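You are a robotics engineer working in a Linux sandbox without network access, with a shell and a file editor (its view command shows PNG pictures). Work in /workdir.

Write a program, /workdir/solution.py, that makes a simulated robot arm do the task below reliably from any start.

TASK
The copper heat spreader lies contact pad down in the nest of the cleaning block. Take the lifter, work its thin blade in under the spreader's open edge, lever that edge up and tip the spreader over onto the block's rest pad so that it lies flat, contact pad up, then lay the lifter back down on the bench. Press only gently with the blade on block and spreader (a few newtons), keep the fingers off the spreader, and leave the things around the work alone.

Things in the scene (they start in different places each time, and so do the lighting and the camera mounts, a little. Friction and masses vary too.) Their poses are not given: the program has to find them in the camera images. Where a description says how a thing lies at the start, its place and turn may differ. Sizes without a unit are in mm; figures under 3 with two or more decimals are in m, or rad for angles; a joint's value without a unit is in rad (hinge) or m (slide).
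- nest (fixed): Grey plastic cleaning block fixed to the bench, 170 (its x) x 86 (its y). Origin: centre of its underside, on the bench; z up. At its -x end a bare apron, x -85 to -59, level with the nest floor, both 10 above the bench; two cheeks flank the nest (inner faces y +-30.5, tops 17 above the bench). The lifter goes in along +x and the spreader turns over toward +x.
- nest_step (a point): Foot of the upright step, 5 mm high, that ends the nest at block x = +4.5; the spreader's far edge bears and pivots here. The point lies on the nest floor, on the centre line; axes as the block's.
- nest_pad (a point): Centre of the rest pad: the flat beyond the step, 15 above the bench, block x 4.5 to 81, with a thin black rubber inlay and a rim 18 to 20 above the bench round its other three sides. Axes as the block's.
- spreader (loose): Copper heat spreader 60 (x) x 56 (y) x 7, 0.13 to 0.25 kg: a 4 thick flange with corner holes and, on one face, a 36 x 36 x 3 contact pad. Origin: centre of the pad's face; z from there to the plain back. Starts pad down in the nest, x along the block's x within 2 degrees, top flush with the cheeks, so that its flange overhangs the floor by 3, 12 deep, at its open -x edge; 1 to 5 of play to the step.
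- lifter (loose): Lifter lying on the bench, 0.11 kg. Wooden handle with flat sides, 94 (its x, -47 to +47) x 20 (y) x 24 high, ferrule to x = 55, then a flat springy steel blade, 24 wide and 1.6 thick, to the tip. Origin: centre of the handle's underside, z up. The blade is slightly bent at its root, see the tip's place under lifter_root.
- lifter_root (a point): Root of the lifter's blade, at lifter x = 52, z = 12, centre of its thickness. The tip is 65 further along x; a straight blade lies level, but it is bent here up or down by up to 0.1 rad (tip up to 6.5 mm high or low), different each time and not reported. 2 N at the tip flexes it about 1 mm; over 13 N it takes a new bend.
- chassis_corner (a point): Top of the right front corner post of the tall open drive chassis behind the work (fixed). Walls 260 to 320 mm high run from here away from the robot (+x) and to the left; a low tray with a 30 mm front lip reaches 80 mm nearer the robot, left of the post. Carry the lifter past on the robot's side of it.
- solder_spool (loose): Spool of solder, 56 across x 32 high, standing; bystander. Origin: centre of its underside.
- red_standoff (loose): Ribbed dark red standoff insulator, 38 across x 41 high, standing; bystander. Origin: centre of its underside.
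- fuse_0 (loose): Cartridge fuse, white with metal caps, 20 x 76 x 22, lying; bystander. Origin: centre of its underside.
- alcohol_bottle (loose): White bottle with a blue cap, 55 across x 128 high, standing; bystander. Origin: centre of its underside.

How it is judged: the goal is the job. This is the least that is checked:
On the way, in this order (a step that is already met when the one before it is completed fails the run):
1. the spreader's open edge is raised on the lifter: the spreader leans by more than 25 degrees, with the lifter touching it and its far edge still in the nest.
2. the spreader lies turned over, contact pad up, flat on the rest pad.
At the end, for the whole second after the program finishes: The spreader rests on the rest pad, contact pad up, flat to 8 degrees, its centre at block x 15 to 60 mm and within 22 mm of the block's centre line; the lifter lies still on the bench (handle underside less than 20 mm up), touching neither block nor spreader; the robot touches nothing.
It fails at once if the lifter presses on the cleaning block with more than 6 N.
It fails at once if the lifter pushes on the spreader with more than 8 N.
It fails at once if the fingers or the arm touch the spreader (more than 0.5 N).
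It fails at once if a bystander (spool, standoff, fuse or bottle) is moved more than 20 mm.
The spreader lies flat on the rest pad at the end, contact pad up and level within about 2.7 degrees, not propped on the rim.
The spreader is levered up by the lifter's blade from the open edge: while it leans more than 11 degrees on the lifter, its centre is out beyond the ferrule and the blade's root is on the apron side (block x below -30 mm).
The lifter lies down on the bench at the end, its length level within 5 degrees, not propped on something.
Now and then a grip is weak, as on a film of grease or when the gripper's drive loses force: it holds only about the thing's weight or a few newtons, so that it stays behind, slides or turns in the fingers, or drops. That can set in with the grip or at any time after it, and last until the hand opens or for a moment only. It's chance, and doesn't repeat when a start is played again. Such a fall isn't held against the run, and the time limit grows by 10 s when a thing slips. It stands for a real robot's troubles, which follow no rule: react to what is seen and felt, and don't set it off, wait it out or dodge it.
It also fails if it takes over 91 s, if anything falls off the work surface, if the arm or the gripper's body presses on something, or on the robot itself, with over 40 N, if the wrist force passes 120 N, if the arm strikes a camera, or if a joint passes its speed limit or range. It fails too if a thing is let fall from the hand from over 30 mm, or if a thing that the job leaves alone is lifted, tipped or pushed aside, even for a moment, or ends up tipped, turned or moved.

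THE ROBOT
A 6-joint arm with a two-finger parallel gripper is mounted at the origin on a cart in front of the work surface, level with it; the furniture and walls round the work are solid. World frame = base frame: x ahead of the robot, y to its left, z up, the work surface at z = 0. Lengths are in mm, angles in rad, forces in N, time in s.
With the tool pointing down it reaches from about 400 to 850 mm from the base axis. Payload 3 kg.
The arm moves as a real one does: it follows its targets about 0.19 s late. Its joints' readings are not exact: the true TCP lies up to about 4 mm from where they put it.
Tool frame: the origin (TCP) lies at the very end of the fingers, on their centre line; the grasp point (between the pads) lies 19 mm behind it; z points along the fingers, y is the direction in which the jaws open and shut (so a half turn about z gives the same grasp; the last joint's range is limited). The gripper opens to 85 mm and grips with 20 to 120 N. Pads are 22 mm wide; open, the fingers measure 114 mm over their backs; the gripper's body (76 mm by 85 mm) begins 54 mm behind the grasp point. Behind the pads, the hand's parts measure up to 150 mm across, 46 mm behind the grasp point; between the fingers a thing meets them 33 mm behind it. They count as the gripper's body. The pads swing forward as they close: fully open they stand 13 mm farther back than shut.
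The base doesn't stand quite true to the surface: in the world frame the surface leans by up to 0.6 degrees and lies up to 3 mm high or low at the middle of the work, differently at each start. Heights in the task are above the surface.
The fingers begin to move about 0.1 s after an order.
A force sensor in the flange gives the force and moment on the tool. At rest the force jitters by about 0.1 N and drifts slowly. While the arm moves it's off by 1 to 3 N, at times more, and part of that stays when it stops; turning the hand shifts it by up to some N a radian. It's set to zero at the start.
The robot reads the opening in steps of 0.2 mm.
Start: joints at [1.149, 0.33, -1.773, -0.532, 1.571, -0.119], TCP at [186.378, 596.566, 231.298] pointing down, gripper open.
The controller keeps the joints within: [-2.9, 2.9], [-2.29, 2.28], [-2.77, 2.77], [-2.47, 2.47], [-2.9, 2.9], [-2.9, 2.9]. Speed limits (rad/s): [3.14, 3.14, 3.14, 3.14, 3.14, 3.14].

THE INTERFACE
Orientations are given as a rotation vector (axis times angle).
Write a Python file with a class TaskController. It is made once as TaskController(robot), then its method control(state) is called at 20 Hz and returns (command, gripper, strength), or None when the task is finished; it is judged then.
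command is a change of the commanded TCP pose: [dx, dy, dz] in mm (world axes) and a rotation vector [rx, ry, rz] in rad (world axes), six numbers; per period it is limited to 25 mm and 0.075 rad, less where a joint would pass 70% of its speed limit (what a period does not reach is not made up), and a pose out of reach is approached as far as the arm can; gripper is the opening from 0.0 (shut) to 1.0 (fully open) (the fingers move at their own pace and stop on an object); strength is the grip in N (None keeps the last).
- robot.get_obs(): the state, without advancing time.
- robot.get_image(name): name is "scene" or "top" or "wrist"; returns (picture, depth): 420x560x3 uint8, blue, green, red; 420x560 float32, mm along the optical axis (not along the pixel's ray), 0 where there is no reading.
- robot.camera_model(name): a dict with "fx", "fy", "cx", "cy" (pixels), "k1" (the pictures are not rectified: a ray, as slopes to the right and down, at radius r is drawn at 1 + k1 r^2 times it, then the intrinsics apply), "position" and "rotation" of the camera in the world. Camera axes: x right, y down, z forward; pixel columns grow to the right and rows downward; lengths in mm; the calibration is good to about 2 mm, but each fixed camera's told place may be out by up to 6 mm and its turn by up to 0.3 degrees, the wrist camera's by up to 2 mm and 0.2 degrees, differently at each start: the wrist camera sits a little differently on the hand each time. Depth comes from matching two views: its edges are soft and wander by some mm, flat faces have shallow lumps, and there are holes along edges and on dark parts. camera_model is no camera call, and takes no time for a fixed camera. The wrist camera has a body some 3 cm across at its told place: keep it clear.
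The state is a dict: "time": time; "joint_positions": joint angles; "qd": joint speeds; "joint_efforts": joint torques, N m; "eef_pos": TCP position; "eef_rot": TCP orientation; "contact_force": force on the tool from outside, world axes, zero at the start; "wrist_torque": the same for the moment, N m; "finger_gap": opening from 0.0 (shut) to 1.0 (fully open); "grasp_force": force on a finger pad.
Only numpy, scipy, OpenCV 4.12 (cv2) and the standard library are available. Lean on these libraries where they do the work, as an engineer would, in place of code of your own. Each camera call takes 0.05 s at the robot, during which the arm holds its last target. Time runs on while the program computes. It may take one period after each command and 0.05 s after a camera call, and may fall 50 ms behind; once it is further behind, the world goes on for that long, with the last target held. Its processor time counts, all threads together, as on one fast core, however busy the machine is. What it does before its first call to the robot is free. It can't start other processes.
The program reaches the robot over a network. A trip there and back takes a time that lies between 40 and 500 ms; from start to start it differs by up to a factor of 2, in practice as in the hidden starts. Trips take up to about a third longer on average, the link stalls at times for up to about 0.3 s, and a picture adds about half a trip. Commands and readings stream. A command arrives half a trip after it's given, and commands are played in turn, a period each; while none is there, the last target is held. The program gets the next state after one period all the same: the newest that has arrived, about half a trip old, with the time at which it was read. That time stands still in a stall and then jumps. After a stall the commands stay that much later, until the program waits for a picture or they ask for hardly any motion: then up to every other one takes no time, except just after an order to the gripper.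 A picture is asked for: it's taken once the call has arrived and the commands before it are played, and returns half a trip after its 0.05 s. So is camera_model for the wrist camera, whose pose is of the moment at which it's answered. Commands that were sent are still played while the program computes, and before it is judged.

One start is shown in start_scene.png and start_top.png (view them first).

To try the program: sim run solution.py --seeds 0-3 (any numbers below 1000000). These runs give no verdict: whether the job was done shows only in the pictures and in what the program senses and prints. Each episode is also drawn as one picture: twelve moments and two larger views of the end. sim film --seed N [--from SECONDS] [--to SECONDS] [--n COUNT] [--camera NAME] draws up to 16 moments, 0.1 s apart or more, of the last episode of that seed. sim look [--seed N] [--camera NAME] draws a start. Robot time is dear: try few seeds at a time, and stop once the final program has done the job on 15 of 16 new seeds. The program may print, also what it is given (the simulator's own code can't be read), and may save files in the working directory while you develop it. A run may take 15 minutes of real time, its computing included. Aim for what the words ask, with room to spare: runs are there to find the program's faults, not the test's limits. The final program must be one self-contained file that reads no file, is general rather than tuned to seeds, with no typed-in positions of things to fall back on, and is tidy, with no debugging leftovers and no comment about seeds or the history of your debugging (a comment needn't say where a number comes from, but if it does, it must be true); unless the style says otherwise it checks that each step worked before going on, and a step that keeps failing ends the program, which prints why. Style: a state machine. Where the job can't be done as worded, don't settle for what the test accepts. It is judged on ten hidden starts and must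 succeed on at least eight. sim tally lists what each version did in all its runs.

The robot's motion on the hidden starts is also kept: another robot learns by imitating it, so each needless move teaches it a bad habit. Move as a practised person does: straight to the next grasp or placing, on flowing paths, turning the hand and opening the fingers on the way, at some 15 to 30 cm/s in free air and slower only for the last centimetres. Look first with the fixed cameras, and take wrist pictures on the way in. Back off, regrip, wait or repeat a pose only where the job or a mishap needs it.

View /workdir/start_scene.png

View /workdir/start_top.png

```bash
cd /workdir; ls -la; sim --help; sim run --help; sim look --help; sim film --help; nproc; python3 -V
```

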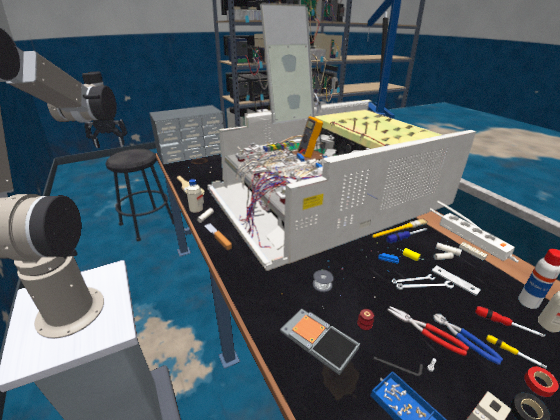

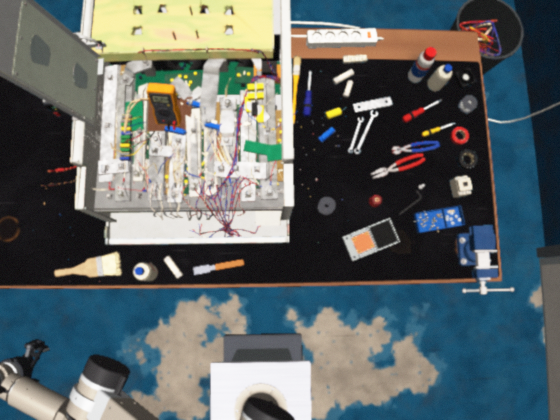

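```text
total 808
drwxr-xr-x  3 agent agent   4096 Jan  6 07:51 .
drwxr-xr-x 23 root  root    4096 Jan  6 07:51 ..
drwxr-xr-x  2 agent agent   4096 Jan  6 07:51 pics
-rw-r--r--  1 agent agent 426150 Jan  1  1970 start_scene.png
-rw-r--r--  1 agent agent 381317 Jan  1  1970 start_top.png
usage: sim [-h] {run,look,film,tally} ...

positional arguments:
  {run,look,film,tally}

options:
  -h, --help            show this help message and exit
usage: sim run [-h] [--seeds SEEDS] [--film] program

positional arguments:
  program

options:
  -h, --help     show this help message and exit
  --seeds SEEDS
  --film
usage: sim look [-h] [--seed SEED] [--camera CAMERA]

options:
  -h, --help       show this help message and exit
  --seed SEED
  --camera CAMERA
usage: sim film [-h] [--seed SEED] [--from START] [--to STOP] [--n N]
                [--camera CAMERA]

options:
  -h, --help       show this help message and exit
  --seed SEED
  --from START
  --to STOP
  --n N
  --camera CAMERA
4
Python 3.13.15
```

```bash
cd /workdir; mkdir -p data; cat > cap.py <<'E'
import numpy as np, pickle, time, os
class TaskController:
    def __init__(s, robot):
        s.r=robot
    def control(s, st):
        d={'st':st}
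        for n in ['scene','top','wrist']:
            d[n]=s.r.get_image(n); d[n+'_m']=s.r.camera_model(n)
            print(n,d[n+'_m'], s.r.get_obs()['time'])
        print(st)
        i=0
        while os.path.exists(f'/workdir/data/c{i}.pkl'): i+=1
        pickle.dump(d,open(f'/workdir/data/c{i}.pkl','wb'))
        return None
E
sim run cap.py --seeds 0-5; ls data pics; sim tally
```

```text
seed 0: ran (2.63 s)
  peaks (forces smoothed over 0.04 s; joint_speed as a share of its limit): {'wrist_N': 0.02, 'joint_speed': 0.0}
  printed:
    scene {'fx': 304.8965748008683, 'fy': 304.8965748008683, 'cx': 277.0140143372646, 'cy': 205.19449509525995, 'k1': -0.06048574107590651, 'position': array([ 224.45014038, -748.6171479 ,  636.50468579]), 'rotation': array([-2.04710949,  0.55607133, -0.27331602])} 0.2583
    top {'fx': 451.99272615765966, 'fy': 451.99272615765966, 'cx': 278.35695483114563, 'cy': 217.561078663901, 'k1': -0.10012774431779307, 'position': array([ 425.13261503,  -35.8042062 , 1469.13853   ]), 'rotation': array([-2.14436712,  2.13929655, -0.1569709 ])} 0.65
    wrist {'fx': 436.86740163110807, 'fy': 436.86740163110807, 'cx': 283.3075475670936, 'cy': 215.39944099386213, 'k1': -0.011621876911280311, 'position': array([198.37519286, 665.05325399, 374.10378458]), 'rotation': array([ 2.83888368, -0.43286595, -0.05787146])} 1.225
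    {'time': 0.0, 'joint_positions': array([ 1.14901487,  0.33038233, -1.77326905, -0.53167015,  1.57079973,
           -0.11901485]), 'qd': array([ 0.0011903 , -0.00054198, -0.00262202, -0.0009825 , -0.00244508,
           -0.00029706]), 'joint_efforts': array([-5.52058532e-02, -4.95054957e+01,  2.79482455e+01, -5.62717013e+00,
            7.83095006e-04,  1.59333885e-03]), 'eef_pos': array([186.2715233 , 596.35014826, 230.73607048]), 'eef_rot': array([ 2.53057380e+00,  1.86068537e+00, -1.62215115e-03]), 'contact_force': array([0., 0., 0.]), 'wrist_torque': array([-8.63071485e-05, -1.21436915e-03,  7.34584529e-04]), 'grasp_force': 0.0, 'finger_gap': 0.9998360655737705}
seed 1: ran (2.73 s)
  peaks (forces smoothed over 0.04 s; joint_speed as a share of its limit): {'wrist_N': 0.02, 'joint_speed': 0.0}
  printed:
    scene {'fx': 304.8965748008683, 'fy': 304.8965748008683, 'cx': 277.0140143372646, 'cy': 205.19449509525995, 'k1': -0.06048574107590651, 'position': array([ 245.8270384 , -726.32737417,  643.61909646]), 'rotation': array([-2.06038625,  0.55015173, -0.29613594])} 0.2667
    top {'fx': 451.99272615765966, 'fy': 451.99272615765966, 'cx': 278.35695483114563, 'cy': 217.561078663901, 'k1': -0.10012774431779307, 'position': array([ 436.76461546,  -37.5169428 , 1463.22828994]), 'rotation': array([-2.14332447,  2.18409353, -0.13362333])} 0.6917
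    wrist {'fx': 436.86740163110807, 'fy': 436.86740163110807, 'cx': 283.3075475670936, 'cy': 215.39944099386213, 'k1': -0.011621876911280311, 'position': array([198.2953503 , 665.07636241, 374.10416328]), 'rotation': array([ 2.83890717, -0.43269189, -0.05784989])} 1.3083
    {'time': 0.0, 'joint_positions': array([ 1.1491435 ,  0.33038789, -1.77328023, -0.53167647,  1.57080244,
           -0.1189966 ]), 'qd': array([-0.00055557,  0.00063979, -0.00255719, -0.00014985,  0.00302011,
            0.00224701]), 'joint_efforts': array([-3.22772847e-01, -4.92200515e+01,  2.80698717e+01, -5.63544848e+00,
            5.12453173e-04,  3.68529844e-03]), 'eef_pos': array([186.19296366, 596.37148774, 230.72846327]), 'eef_rot': array([ 2.53046879e+00,  1.86082335e+00, -1.63841837e-03]), 'contact_force': array([0., 0., 0.]), 'wrist_torque': array([0.01407523, 0.00938294, 0.0053037 ]), 'grasp_force': 0.0, 'finger_gap': 0.9998360655737705}
seed 2: ran (2.78 s)
  peaks (forces smoothed over 0.04 s; joint_speed as a share of its limit): {'wrist_N': 0.02, 'joint_speed': 0.0}
  printed:
    scene {'fx': 304.8965748008683, 'fy': 304.8965748008683, 'cx': 277.0140143372646, 'cy': 205.19449509525995, 'k1': -0.06048574107590651, 'position': array([ 218.54227917, -749.82515711,  640.09795888]), 'rotation': array([-2.06448525,  0.53312826, -0.30275211])} 0.2833
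    top {'fx': 451.99272615765966, 'fy': 451.99272615765966, 'cx': 278.35695483114563, 'cy': 217.561078663901, 'k1': -0.10012774431779307, 'position': array([ 408.30399381,  -56.18231063, 1489.75196958]), 'rotation': array([-2.10670963,  2.17130282, -0.14545826])} 0.6667
    wrist {'fx': 436.86740163110807, 'fy': 436.86740163110807, 'cx': 283.3075475670936, 'cy': 215.39944099386213, 'k1': -0.011621876911280311, 'position': array([198.40219945, 665.04519224, 374.10459587]), 'rotation': array([ 2.83887624, -0.4329205 , -0.05787874])} 1.3583
    {'time': 0.0, 'joint_positions': array([ 1.14899195,  0.3303891 , -1.77327374, -0.53167111,  1.57079403,
           -0.11899119]), 'qd': array([-0.00075864, -0.00110899,  0.00153534,  0.00142666,  0.00173928,
           -0.00200149]), 'joint_efforts': array([ 8.39674430e-03, -4.95808566e+01,  2.79197578e+01, -5.62498434e+00,
            2.27176499e-03, -2.77732658e-03]), 'eef_pos': array([186.28558874, 596.34361283, 230.72972947]), 'eef_rot': array([ 2.53060896e+00,  1.86062044e+00, -1.63210768e-03]), 'contact_force': array([0., 0., 0.]), 'wrist_torque': array([-0.00021607,  0.00204482,  0.00154199]), 'grasp_force': 0.0, 'finger_gap': 0.9998360655737705}
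seed 3: ran (2.88 s)
  peaks (forces smoothed over 0.04 s; joint_speed as a share of its limit): {'wrist_N': 0.02, 'joint_speed': 0.0}
  printed:
    scene {'fx': 304.8965748008683, 'fy': 304.8965748008683, 'cx': 277.0140143372646, 'cy': 205.19449509525995, 'k1': -0.06048574107590651, 'position': array([ 222.8172284 , -735.54692582,  642.35054937]), 'rotation': array([-2.06577861,  0.48287172, -0.31692154])} 0.3083
    top {'fx': 451.99272615765966, 'fy': 451.99272615765966, 'cx': 278.35695483114563, 'cy': 217.561078663901, 'k1': -0.10012774431779307, 'position': array([ 411.44871972,  -50.53993467, 1481.37973338]), 'rotation': array([-2.13053486,  2.15814723, -0.14640901])} 0.7583
    wrist {'fx': 436.86740163110807, 'fy': 436.86740163110807, 'cx': 283.3075475670936, 'cy': 215.39944099386213, 'k1': -0.011621876911280311, 'position': array([198.50442504, 665.01418648, 374.10437049]), 'rotation': array([ 2.83884424, -0.43314186, -0.05790671])} 1.4417
    {'time': 0.0, 'joint_positions': array([ 1.14883005,  0.3303879 , -1.77328078, -0.53167159,  1.57080885,
           -0.11900031]), 'qd': array([-0.00136149,  0.00142437, -0.00013542,  0.00097794, -0.00048456,
           -0.00142453]), 'joint_efforts': array([ 3.47640310e-01, -4.95734993e+01,  2.79246294e+01, -5.61938724e+00,
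            1.28826435e-02, -5.30259888e-04]), 'eef_pos': array([186.37802418, 596.31248687, 230.72705286]), 'eef_rot': array([ 2.53075943e+00,  1.86043323e+00, -1.65095284e-03]), 'contact_force': array([0., 0., 0.]), 'wrist_torque': array([-0.01108065,  0.00173553,  0.00844706]), 'grasp_force': 0.0, 'finger_gap': 0.9998360655737705}
seed 4: ran (2.75 s)
  peaks (forces smoothed over 0.04 s; joint_speed as a share of its limit): {'wrist_N': 0.03, 'joint_speed': 0.0}
  printed:
    scene {'fx': 304.8965748008683, 'fy': 304.8965748008683, 'cx': 277.0140143372646, 'cy': 205.19449509525995, 'k1': -0.06048574107590651, 'position': array([ 239.10703953, -721.05045622,  668.10549684]), 'rotation': array([-2.09891125,  0.55255316, -0.2954396 ])} 0.2833
    top {'fx': 451.99272615765966, 'fy': 451.99272615765966, 'cx': 278.35695483114563, 'cy': 217.561078663901, 'k1': -0.10012774431779307, 'position': array([ 435.11482829,  -36.54431727, 1462.4264157 ]), 'rotation': array([-2.11381269,  2.18203951, -0.16649415])} 0.6833
    wrist {'fx': 436.86740163110807, 'fy': 436.86740163110807, 'cx': 283.3075475670936, 'cy': 215.39944099386213, 'k1': -0.011621876911280311, 'position': array([198.32064582, 665.06901634, 374.10427364]), 'rotation': array([ 2.8388995 , -0.43274423, -0.05785596])} 1.3417
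    {'time': 0.0, 'joint_positions': array([ 1.14910912,  0.3303882 , -1.77327765, -0.5316656 ,  1.5708035 ,
           -0.11900095]), 'qd': array([-3.81526963e-07,  9.15277731e-04, -8.46148311e-04, -8.72288745e-04,
           -1.19356765e-03,  4.38952360e-04]), 'joint_efforts': array([-2.15056650e-01, -3.73598989e+01,  2.80702753e+01, -5.63479697e+00,
           -4.62872998e-03, -2.07081121e-03]), 'eef_pos': array([186.21264055, 596.36383019, 230.72704579]), 'eef_rot': array([ 2.53049407e+00,  1.86078339e+00, -1.65102321e-03]), 'contact_force': array([0., 0., 0.]), 'wrist_torque': array([ 0.00196562, -0.00367636,  0.01720358]), 'grasp_force': 0.0, 'finger_gap': 0.9998360655737705}
seed 5: ran (2.94 s)
  peaks (forces smoothed over 0.04 s; joint_speed as a share of its limit): {'wrist_N': 0.02, 'joint_speed': 0.0}
  printed:
    scene {'fx': 304.8965748008683, 'fy': 304.8965748008683, 'cx': 277.0140143372646, 'cy': 205.19449509525995, 'k1': -0.06048574107590651, 'position': array([ 229.46718732, -722.50222258,  633.55454768]), 'rotation': array([-2.02331089,  0.56601312, -0.30611957])} 0.2917
    top {'fx': 451.99272615765966, 'fy': 451.99272615765966, 'cx': 278.35695483114563, 'cy': 217.561078663901, 'k1': -0.10012774431779307, 'position': array([ 400.20503359,  -52.35262369, 1488.96622828]), 'rotation': array([-2.11366754,  2.15795606, -0.16378011])} 0.7667
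    wrist {'fx': 436.86740163110807, 'fy': 436.86740163110807, 'cx': 283.3075475670936, 'cy': 215.39944099386213, 'k1': -0.011621876911280311, 'position': array([198.36497782, 665.05629332, 374.10416234]), 'rotation': array([ 2.83888725, -0.43284364, -0.0578689 ])} 1.5
    {'time': 0.0, 'joint_positions': array([ 1.14904009,  0.33038208, -1.77327755, -0.5316821 ,  1.5708045 ,
           -0.11900941]), 'qd': array([ 0.00064489,  0.00308399, -0.00066295, -0.00247122,  0.00085096,
           -0.00025566]), 'joint_efforts': array([-8.32175676e-02, -4.96156668e+01,  2.79049803e+01, -5.62097280e+00,
           -4.66139616e-03,  1.88450418e-03]), 'eef_pos': array([186.25526442, 596.35477377, 230.73471866]), 'eef_rot': array([ 2.53056019e+00,  1.86071393e+00, -1.62077543e-03]), 'contact_force': array([0., 0., 0.]), 'wrist_torque': array([-0.01655657, -0.00582313, -0.00141251]), 'grasp_force': 0.0, 'finger_gap': 0.9998360655737705}
6 run
data:
c0.pkl
c1.pkl
c2.pkl
c3.pkl
c4.pkl
c5.pkl

pics:
version 1, cap.py: 6 runs, on seeds 0-5; peak wrist force 0 N, highest fall 0 mm, largest shift of a thing to be left alone 0 mm
The program as it stands hasn't run.
```

```bash
cd /workdir; cat > util.py <<'E'
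import numpy as np, cv2, pickle
from scipy.spatial.transform import Rotation as Rot
def rays(m,shape=(420,560)):
    v,u=np.mgrid[:shape[0],:shape[1]]
    xd=(u-m['cx'])/m['fx']; yd=(v-m['cy'])/m['fy']
    x,y=xd.copy(),yd.copy()
    for _ in range(8):
        f=1+m['k1']*(x*x+y*y); x=xd/f; y=yd/f
    return np.dstack([x,y,np.ones_like(x)])
def cloud(d,m):
    return (rays(m)*d[...,None])@Rot.from_rotvec(m['rotation']).as_matrix().T+m['position']
def proj(P,m):
    q=(P-m['position'])@Rot.from_rotvec(m['rotation']).as_matrix()
    x=q[...,0]/q[...,2];y=q[...,1]/q[...,2];f=1+m['k1']*(x*x+y*y)
    return np.stack([x*f*m['fx']+m['cx'],y*f*m['fy']+m['cy']],-1)
def ortho(img,m,x0,x1,y0,y1,z,res):
    X,Y=np.meshgrid(np.arange(x1,x0,-res),np.arange(y1,y0,-res),indexing='ij')
    uv=proj(np.dstack([X,Y,np.full_like(X,z,dtype=float)]),m).astype(np.float32)
    return cv2.remap(img,uv[...,0],uv[...,1],cv2.INTER_CUBIC)
E
python3 -c "
from util import *
rows=[]
for i in range(6):
    d=pickle.load(open(f'data/c{i}.pkl','rb'))
    rows.append(np.hstack([ortho(d[n][0],d[n+'_m'],350,750,-560,440,15,1.) for n in ['top','scene']]))
cv2.imwrite('o1.png',np.vstack(rows[:3]));cv2.imwrite('o2.png',np.vstack(rows[3:]))
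cv2.imwrite('w.png',d['wrist'][0])
"
```

View /workdir/o1.png

View /workdir/o2.png

View /workdir/w.png

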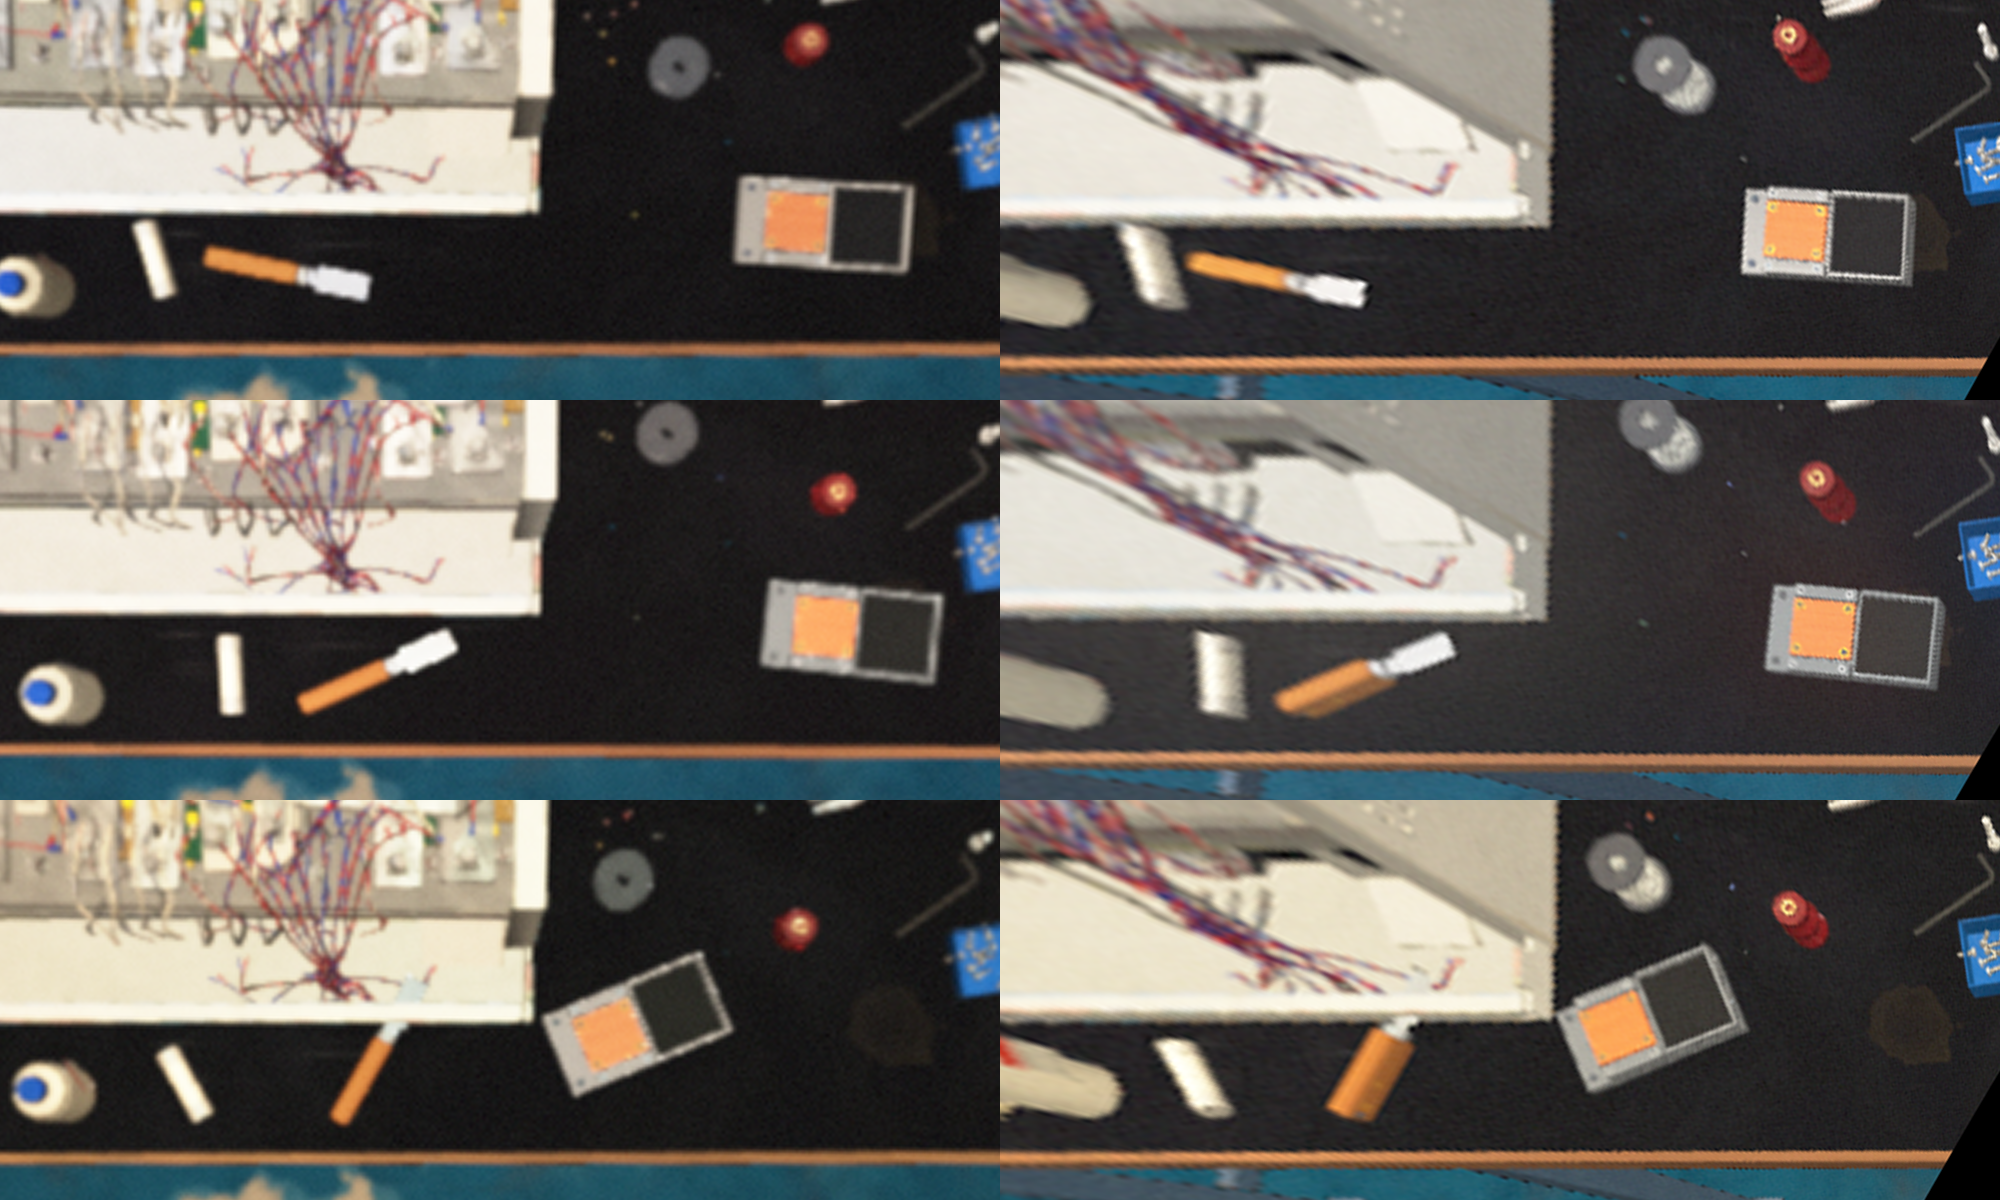

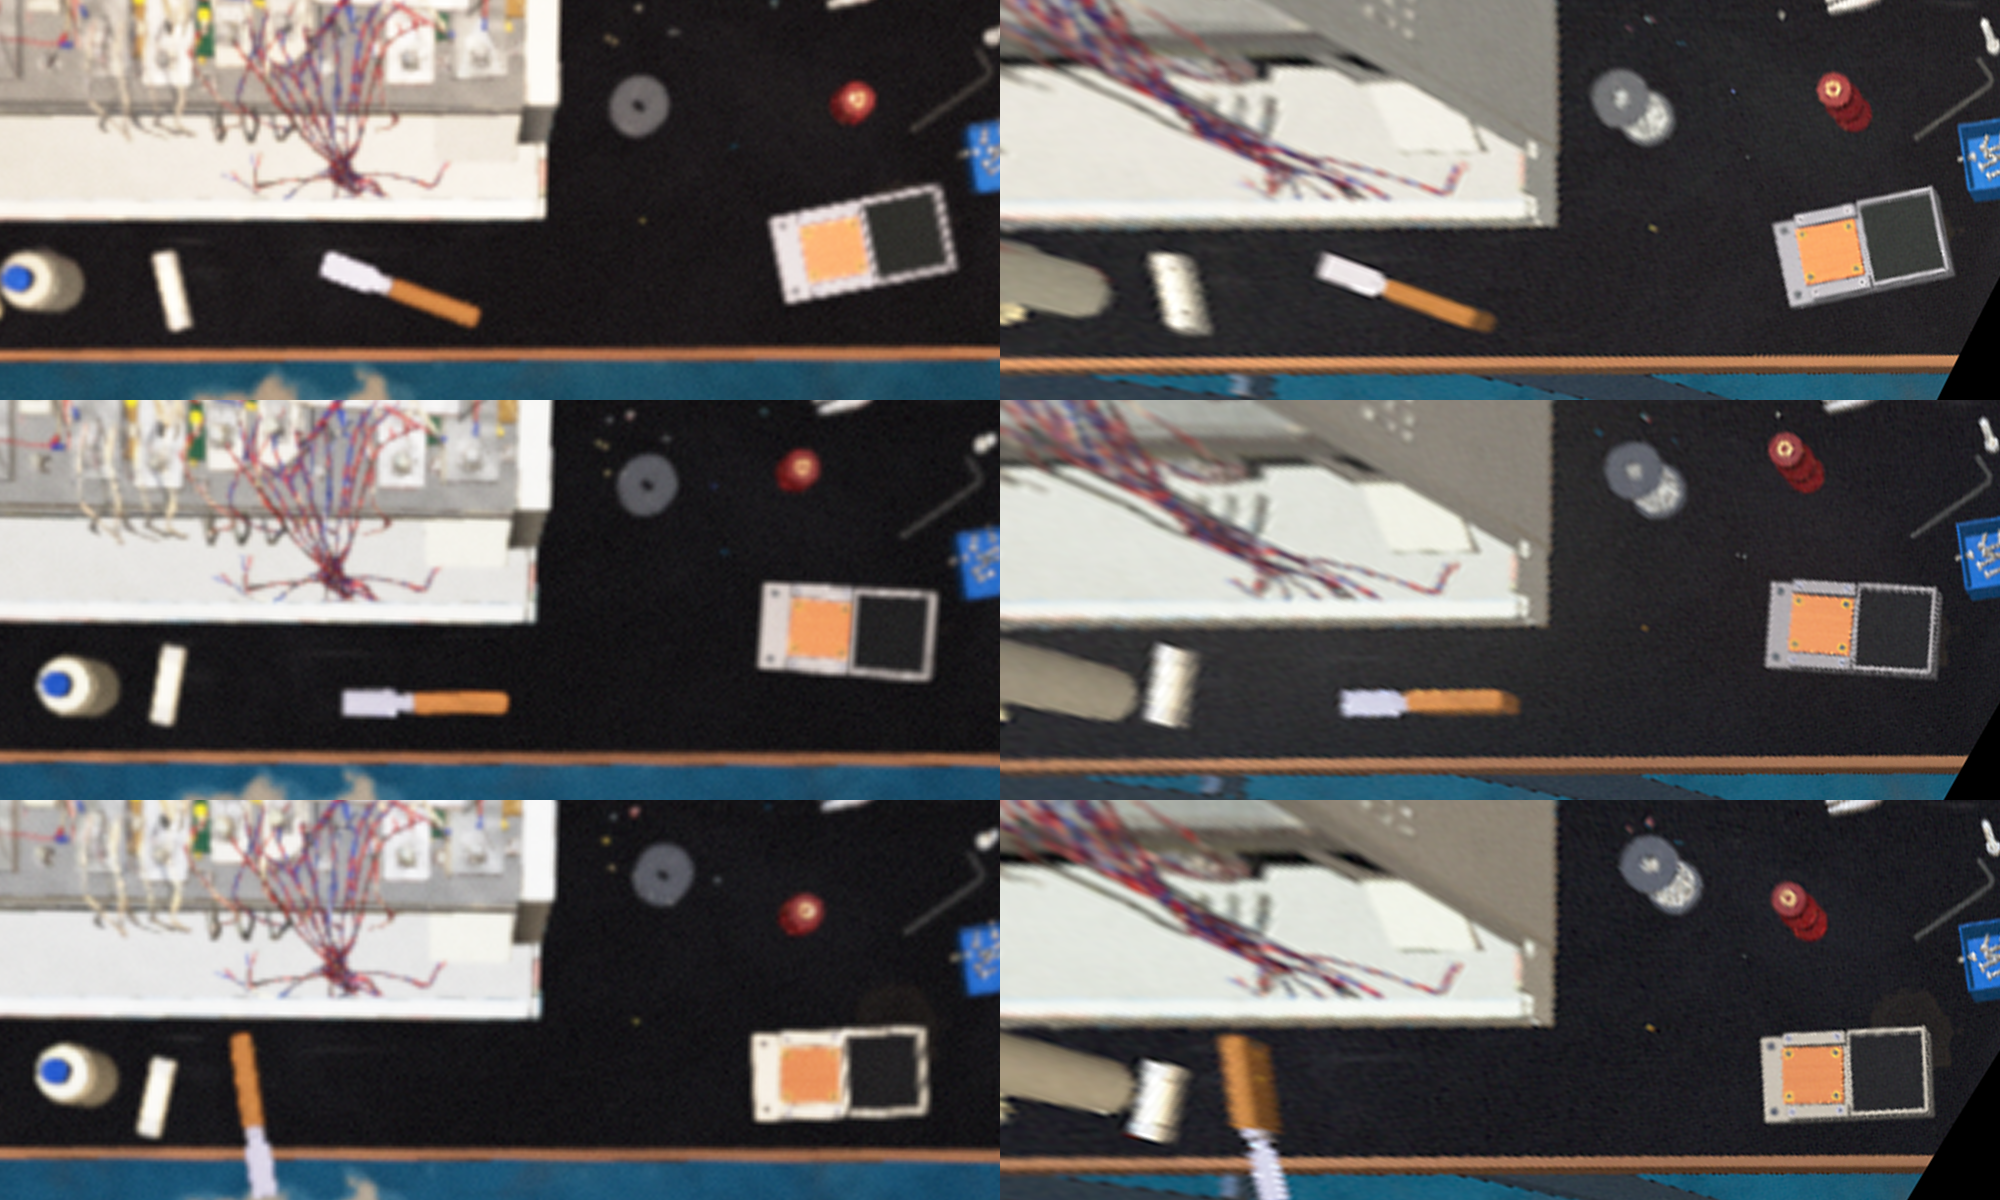

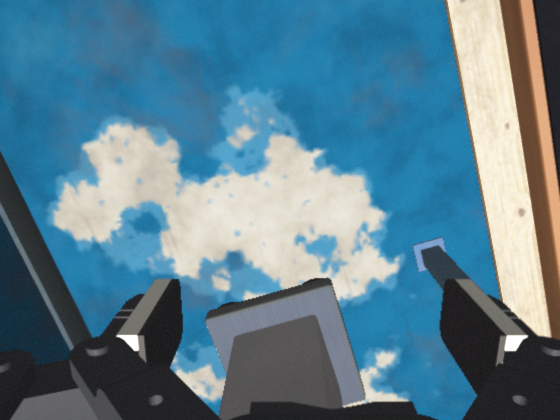

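```bash
cd /workdir; for s in $(seq 6 29); do sim look --seed $s --camera top; done | tail -3; sim look --seed 2 --camera scene; sim look --seed 2 --camera foo; ls pics; python3 -c "
from util import *
d=pickle.load(open(f'data/c2.pkl','rb'))
a=cv2.resize(d['scene'][0][170:330,170:370],None,fx=5,fy=5,interpolation=cv2.INTER_CUBIC)
P=cloud(d['top'][1],d['top_m']);h=np.clip(P[...,2]*4+40,0,255).astype(np.uint8)
b=cv2.resize(cv2.applyColorMap(h,cv2.COLORMAP_JET)[150:310,170:370],None,fx=5,fy=5,interpolation=cv2.INTER_NEAREST)
cv2.imwrite('o1.png',np.hstack([a,b]))
st=d['st'];m=d['wrist_m'];R=Rot.from_rotvec(st['eef_rot'])
print(R.as_matrix(),R.inv().apply(m['position']-st['eef_pos']),(R.inv()*Rot.from_rotvec(m['rotation'])).as_matrix())
"
```

View /workdir/o1.png

```text
picture: /workdir/pics/look_22.png
picture: /workdir/pics/look_23.png
picture: /workdir/pics/look_24.png
picture: /workdir/pics/look_25.png
look_1.png
look_10.png
look_11.png
look_12.png
look_13.png
look_14.png
look_15.png
look_16.png
look_17.png
look_18.png
look_19.png
look_2.png
look_20.png
look_21.png
look_22.png
look_23.png
look_24.png
look_25.png
look_3.png
look_4.png
look_5.png
look_6.png
look_7.png
look_8.png
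look_9.png
[[ 2.98056456e-01  9.54548115e-01 -4.94780516e-04]
 [ 9.54547507e-01 -2.98056829e-01 -1.08812528e-03]
 [-1.18614064e-03 -1.47968745e-04 -9.99999286e-01]] [  69.01919754   -8.94686189 -143.45634512] [[ 2.88279803e-04 -9.63474783e-01 -2.67798915e-01]
 [ 9.99999315e-01 -2.61463826e-05  1.17054614e-03]
 [-1.13479366e-03 -2.67799069e-01  9.63474115e-01]]
refused: cameras: scene, top, wrist
```

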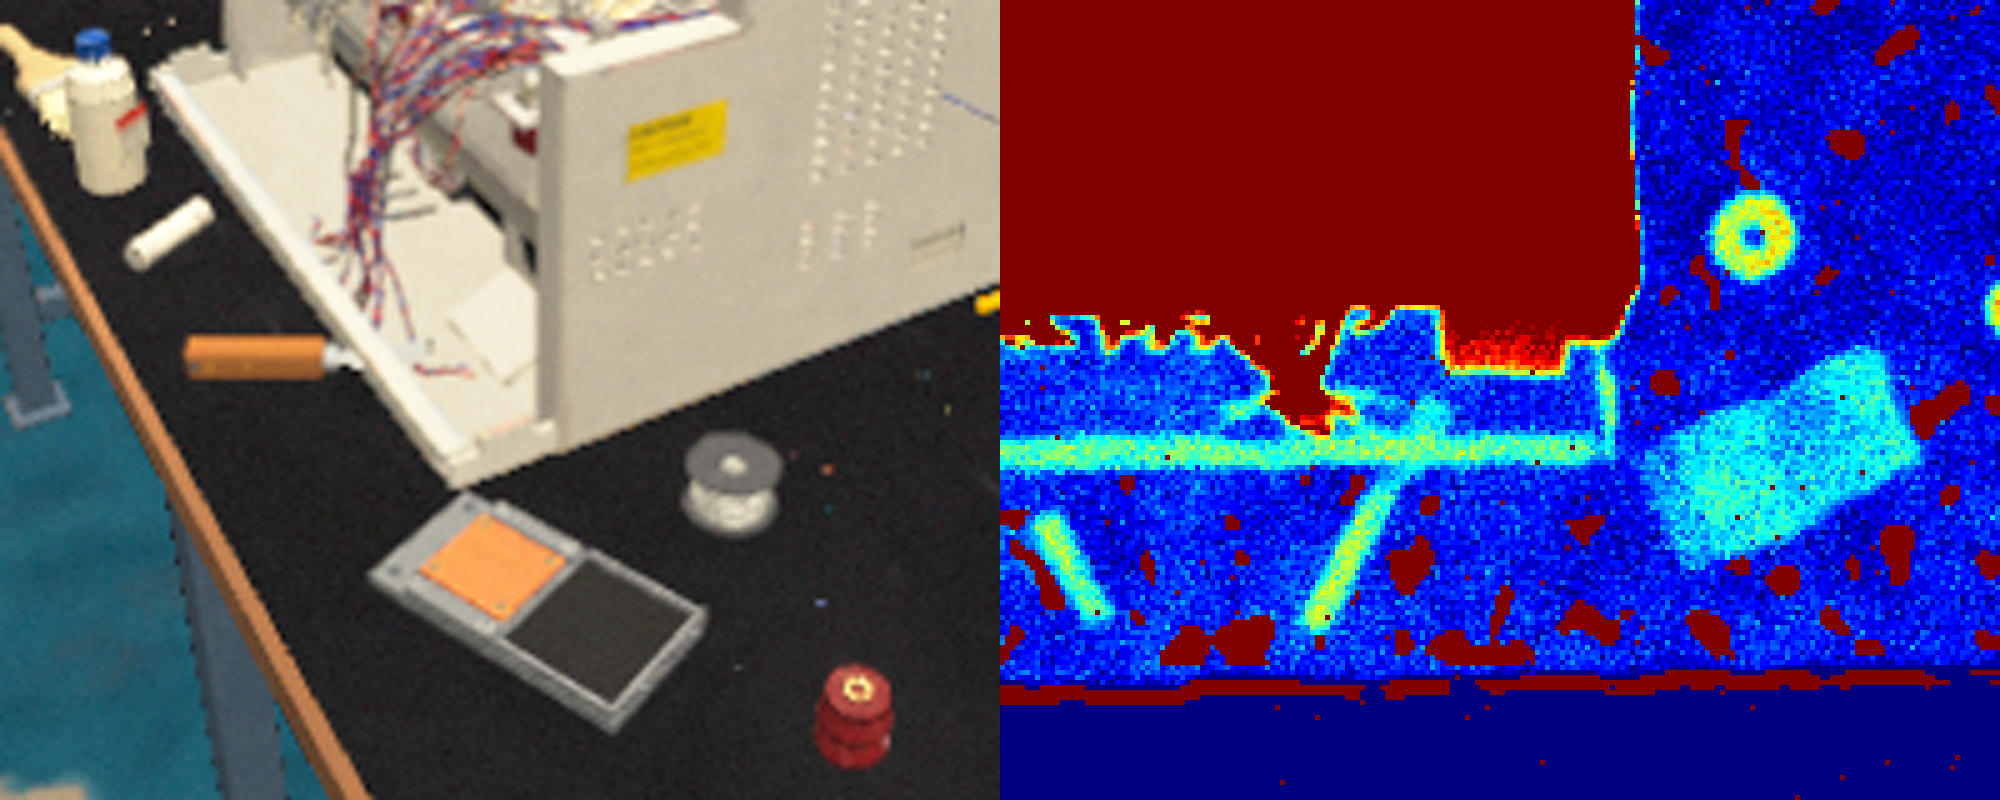

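```bash
cd /workdir; python3 -c "
import cv2,numpy as np
ims=[cv2.imread(f'pics/look_{i}.png') for i in range(1,25)];print(ims[0].shape)
s=ims[0].shape[1]/560
c=[cv2.resize(i[int(170*s):int(320*s),int(110*s):int(440*s)],(495,225),interpolation=cv2.INTER_CUBIC) for i in ims]
for k,i in enumerate(c): cv2.putText(i,str(k+6),(5,215),0,.7,(0,255,255),2)
cv2.imwrite('o1.png',np.vstack([np.hstack(c[k:k+4]) for k in range(0,24,4)]))
"
```

View /workdir/o1.png

```text
(420, 560, 3)
```

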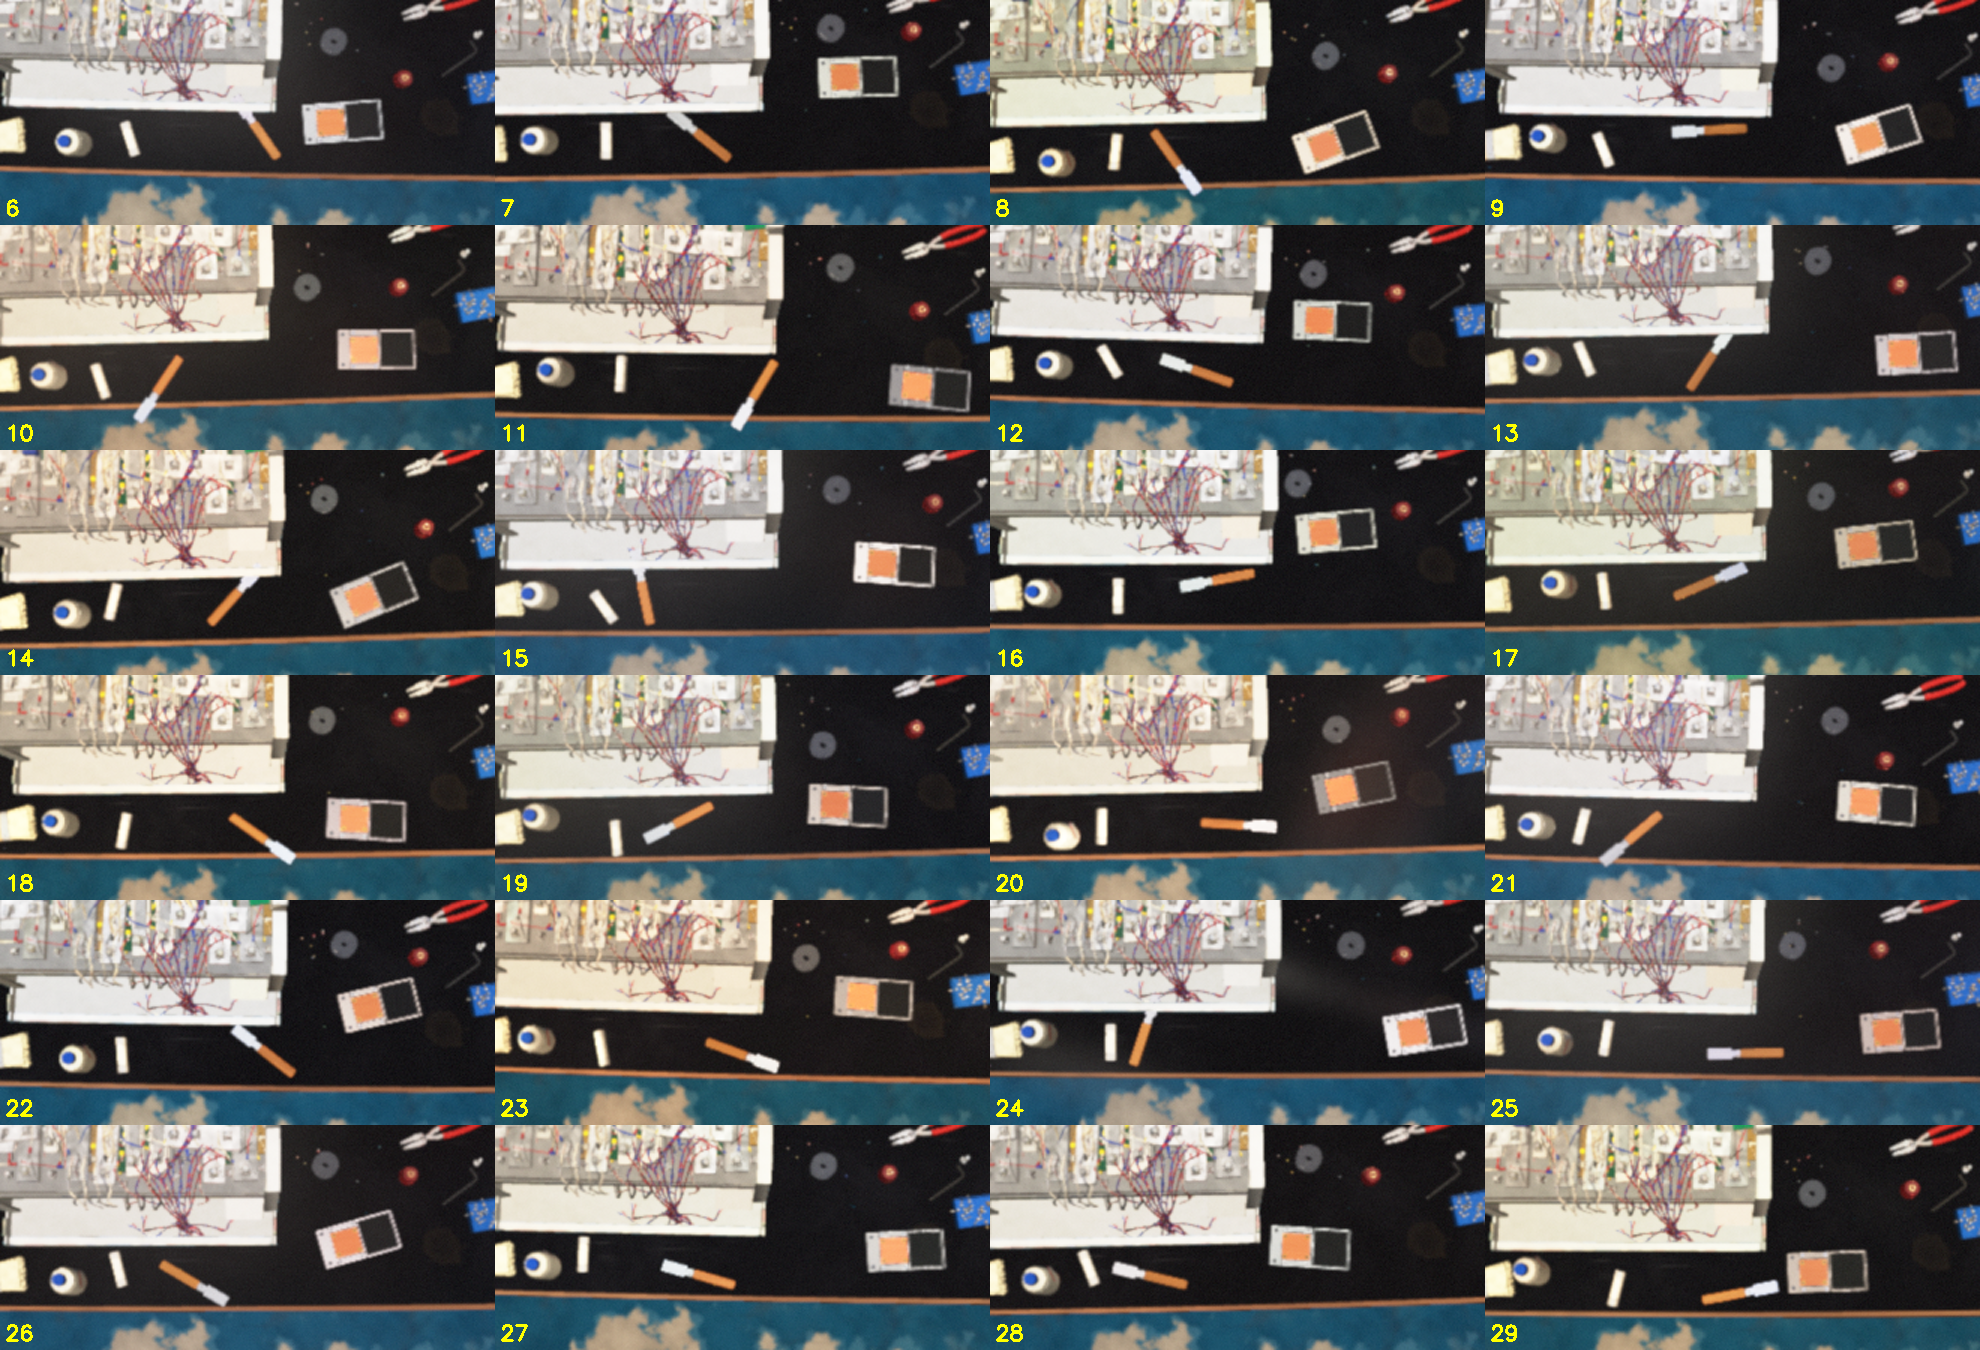

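```bash
cd /workdir; sim run cap.py --seeds 12,16 | grep seed; cat > hm.py <<'E'
from util import *
out=[]
for i in (6,7):
    d=pickle.load(open(f'data/c{i}.pkl','rb'))
    row=[]
    for n in ('top','scene'):
        P=cloud(d[n][1],d[n+'_m'])[d[n][1]>0]
        H=np.full((134,234),-50.)
        r=((750-P[:,0])/3).astype(int);c=((350-P[:,1])/3).astype(int);k=(r>=0)&(r<134)&(c>=0)&(c<234)
        np.maximum.at(H,(r[k],c[k]),P[k,2])
        im=cv2.resize(cv2.applyColorMap((np.sqrt(np.clip(H+5,0,330)/330)*255).astype(np.uint8),cv2.COLORMAP_TURBO),None,fx=4,fy=4,interpolation=0)
        for x in range(400,750,50): cv2.putText(im,str(x),(0,int((750-x)*4/3)),0,.5,(255,255,255)); cv2.line(im,(0,int((750-x)*4/3)),(936,int((750-x)*4/3)),(128,128,128))
        for y in range(-300,350,100): cv2.putText(im,str(y),(int((350-y)*4/3),530),0,.5,(255,255,255)); cv2.line(im,(int((350-y)*4/3),0),(int((350-y)*4/3),536),(128,128,128))
        row.append(im)
        if n=='top':
            for y in (-105,-90,-60,0,100,200): print(y,np.round(H[::-1,int((350-y)/3)][55:115:2]).astype(int))
    out.append(np.hstack(row))
print((750-3*np.arange(134))[::-1][55:115:2])
cv2.imwrite('o1.png',np.vstack(out))
E
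python3 hm.py
```

View /workdir/o1.png

```text
seed 12: ran (2.73 s)
seed 16: ran (2.98 s)
-105 [-50 -50  -2 -50 -10  -6  -7  -9  -7 -11 -50  -2 -10  -4  -6  -3  -8  -6
  -3 -50 -50 -50 -50 -50 -50 -50 -50 -50 -50 -50]
-90 [-13   0  -6 -50   8   9   8  14  12  22  18 -50  21  11  12 221 257 262
 260 256 -50 261 256 260 262 260 260 260 264 262]
-60 [ -3  -1  -1   8  11 -50   6   5 -50  -2  -2  -9  38 -50  49  46  47  56
  51 149 -50 141 140 143 144 144 156 151 -50 154]
0 [-50 -50 -50   0  10  15   9   3   1   2   1  -6 -50  43 -50  46  44  57
 141 144 143 141 141 145 158 162 -50 159 185 -50]
100 [ -4 -50 -50   3  13  18  12 -50  55 112 117 128 119 -50 -50 -50 -50  41
 157 162 165 -50 -50 -50 -50 159 -50 -50 -50 186]
200 [ -8  -5  -5   7 -50 -50 -50   6   0 -50   2   0  -1  -1   0  -2   0 -50
 142 147 147 147 148 142 164 172 174 178 190 183]
-105 [  2   2   1  15  17 -50 -50 -50 -50  14  15 -50 -50   8  13  21 249 -50
 -50 237 -50 -50 -50 -50 -50 -50 238 238 230 229]
-90 [-50 -50  11  25  20 -50   4   5   7  12 -50   2   8   1   4 270 268 270
 272 265 267 266 264 270 -50 265 266 266 267 268]
-60 [-50   3  14  18  19 -50   1   6  -2   4  11  19  52  59  59  59  67 144
 -50 148 148 153 181 179 -50 177 176 177 174 178]
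0 [  7   2   8 -50 -50 -50 -50   6   7   8 -50  10  28  44  44  42  50  65
 147 148 -50 151 167 166 170 172 173 180 176 186]
100 [ -2   4   8  21  24  17  16  21 -50  72 106 -50 -50 -50 -50  43 128 156
 159 -50 152 156 170 162 170 170 200 195 189 -50]
200 [  0 -50   8  21  25 -50  11  -1   1  -2   1   4   2   6   4   3  10 133
 149 161 161 -50 148 155 161 -50 -50 -50 166 174]
[516 522 528 534 540 546 552 558 564 570 576 582 588 594 600 606 612 618
 624 630 636 642 648 654 660 666 672 678 684 690]
```

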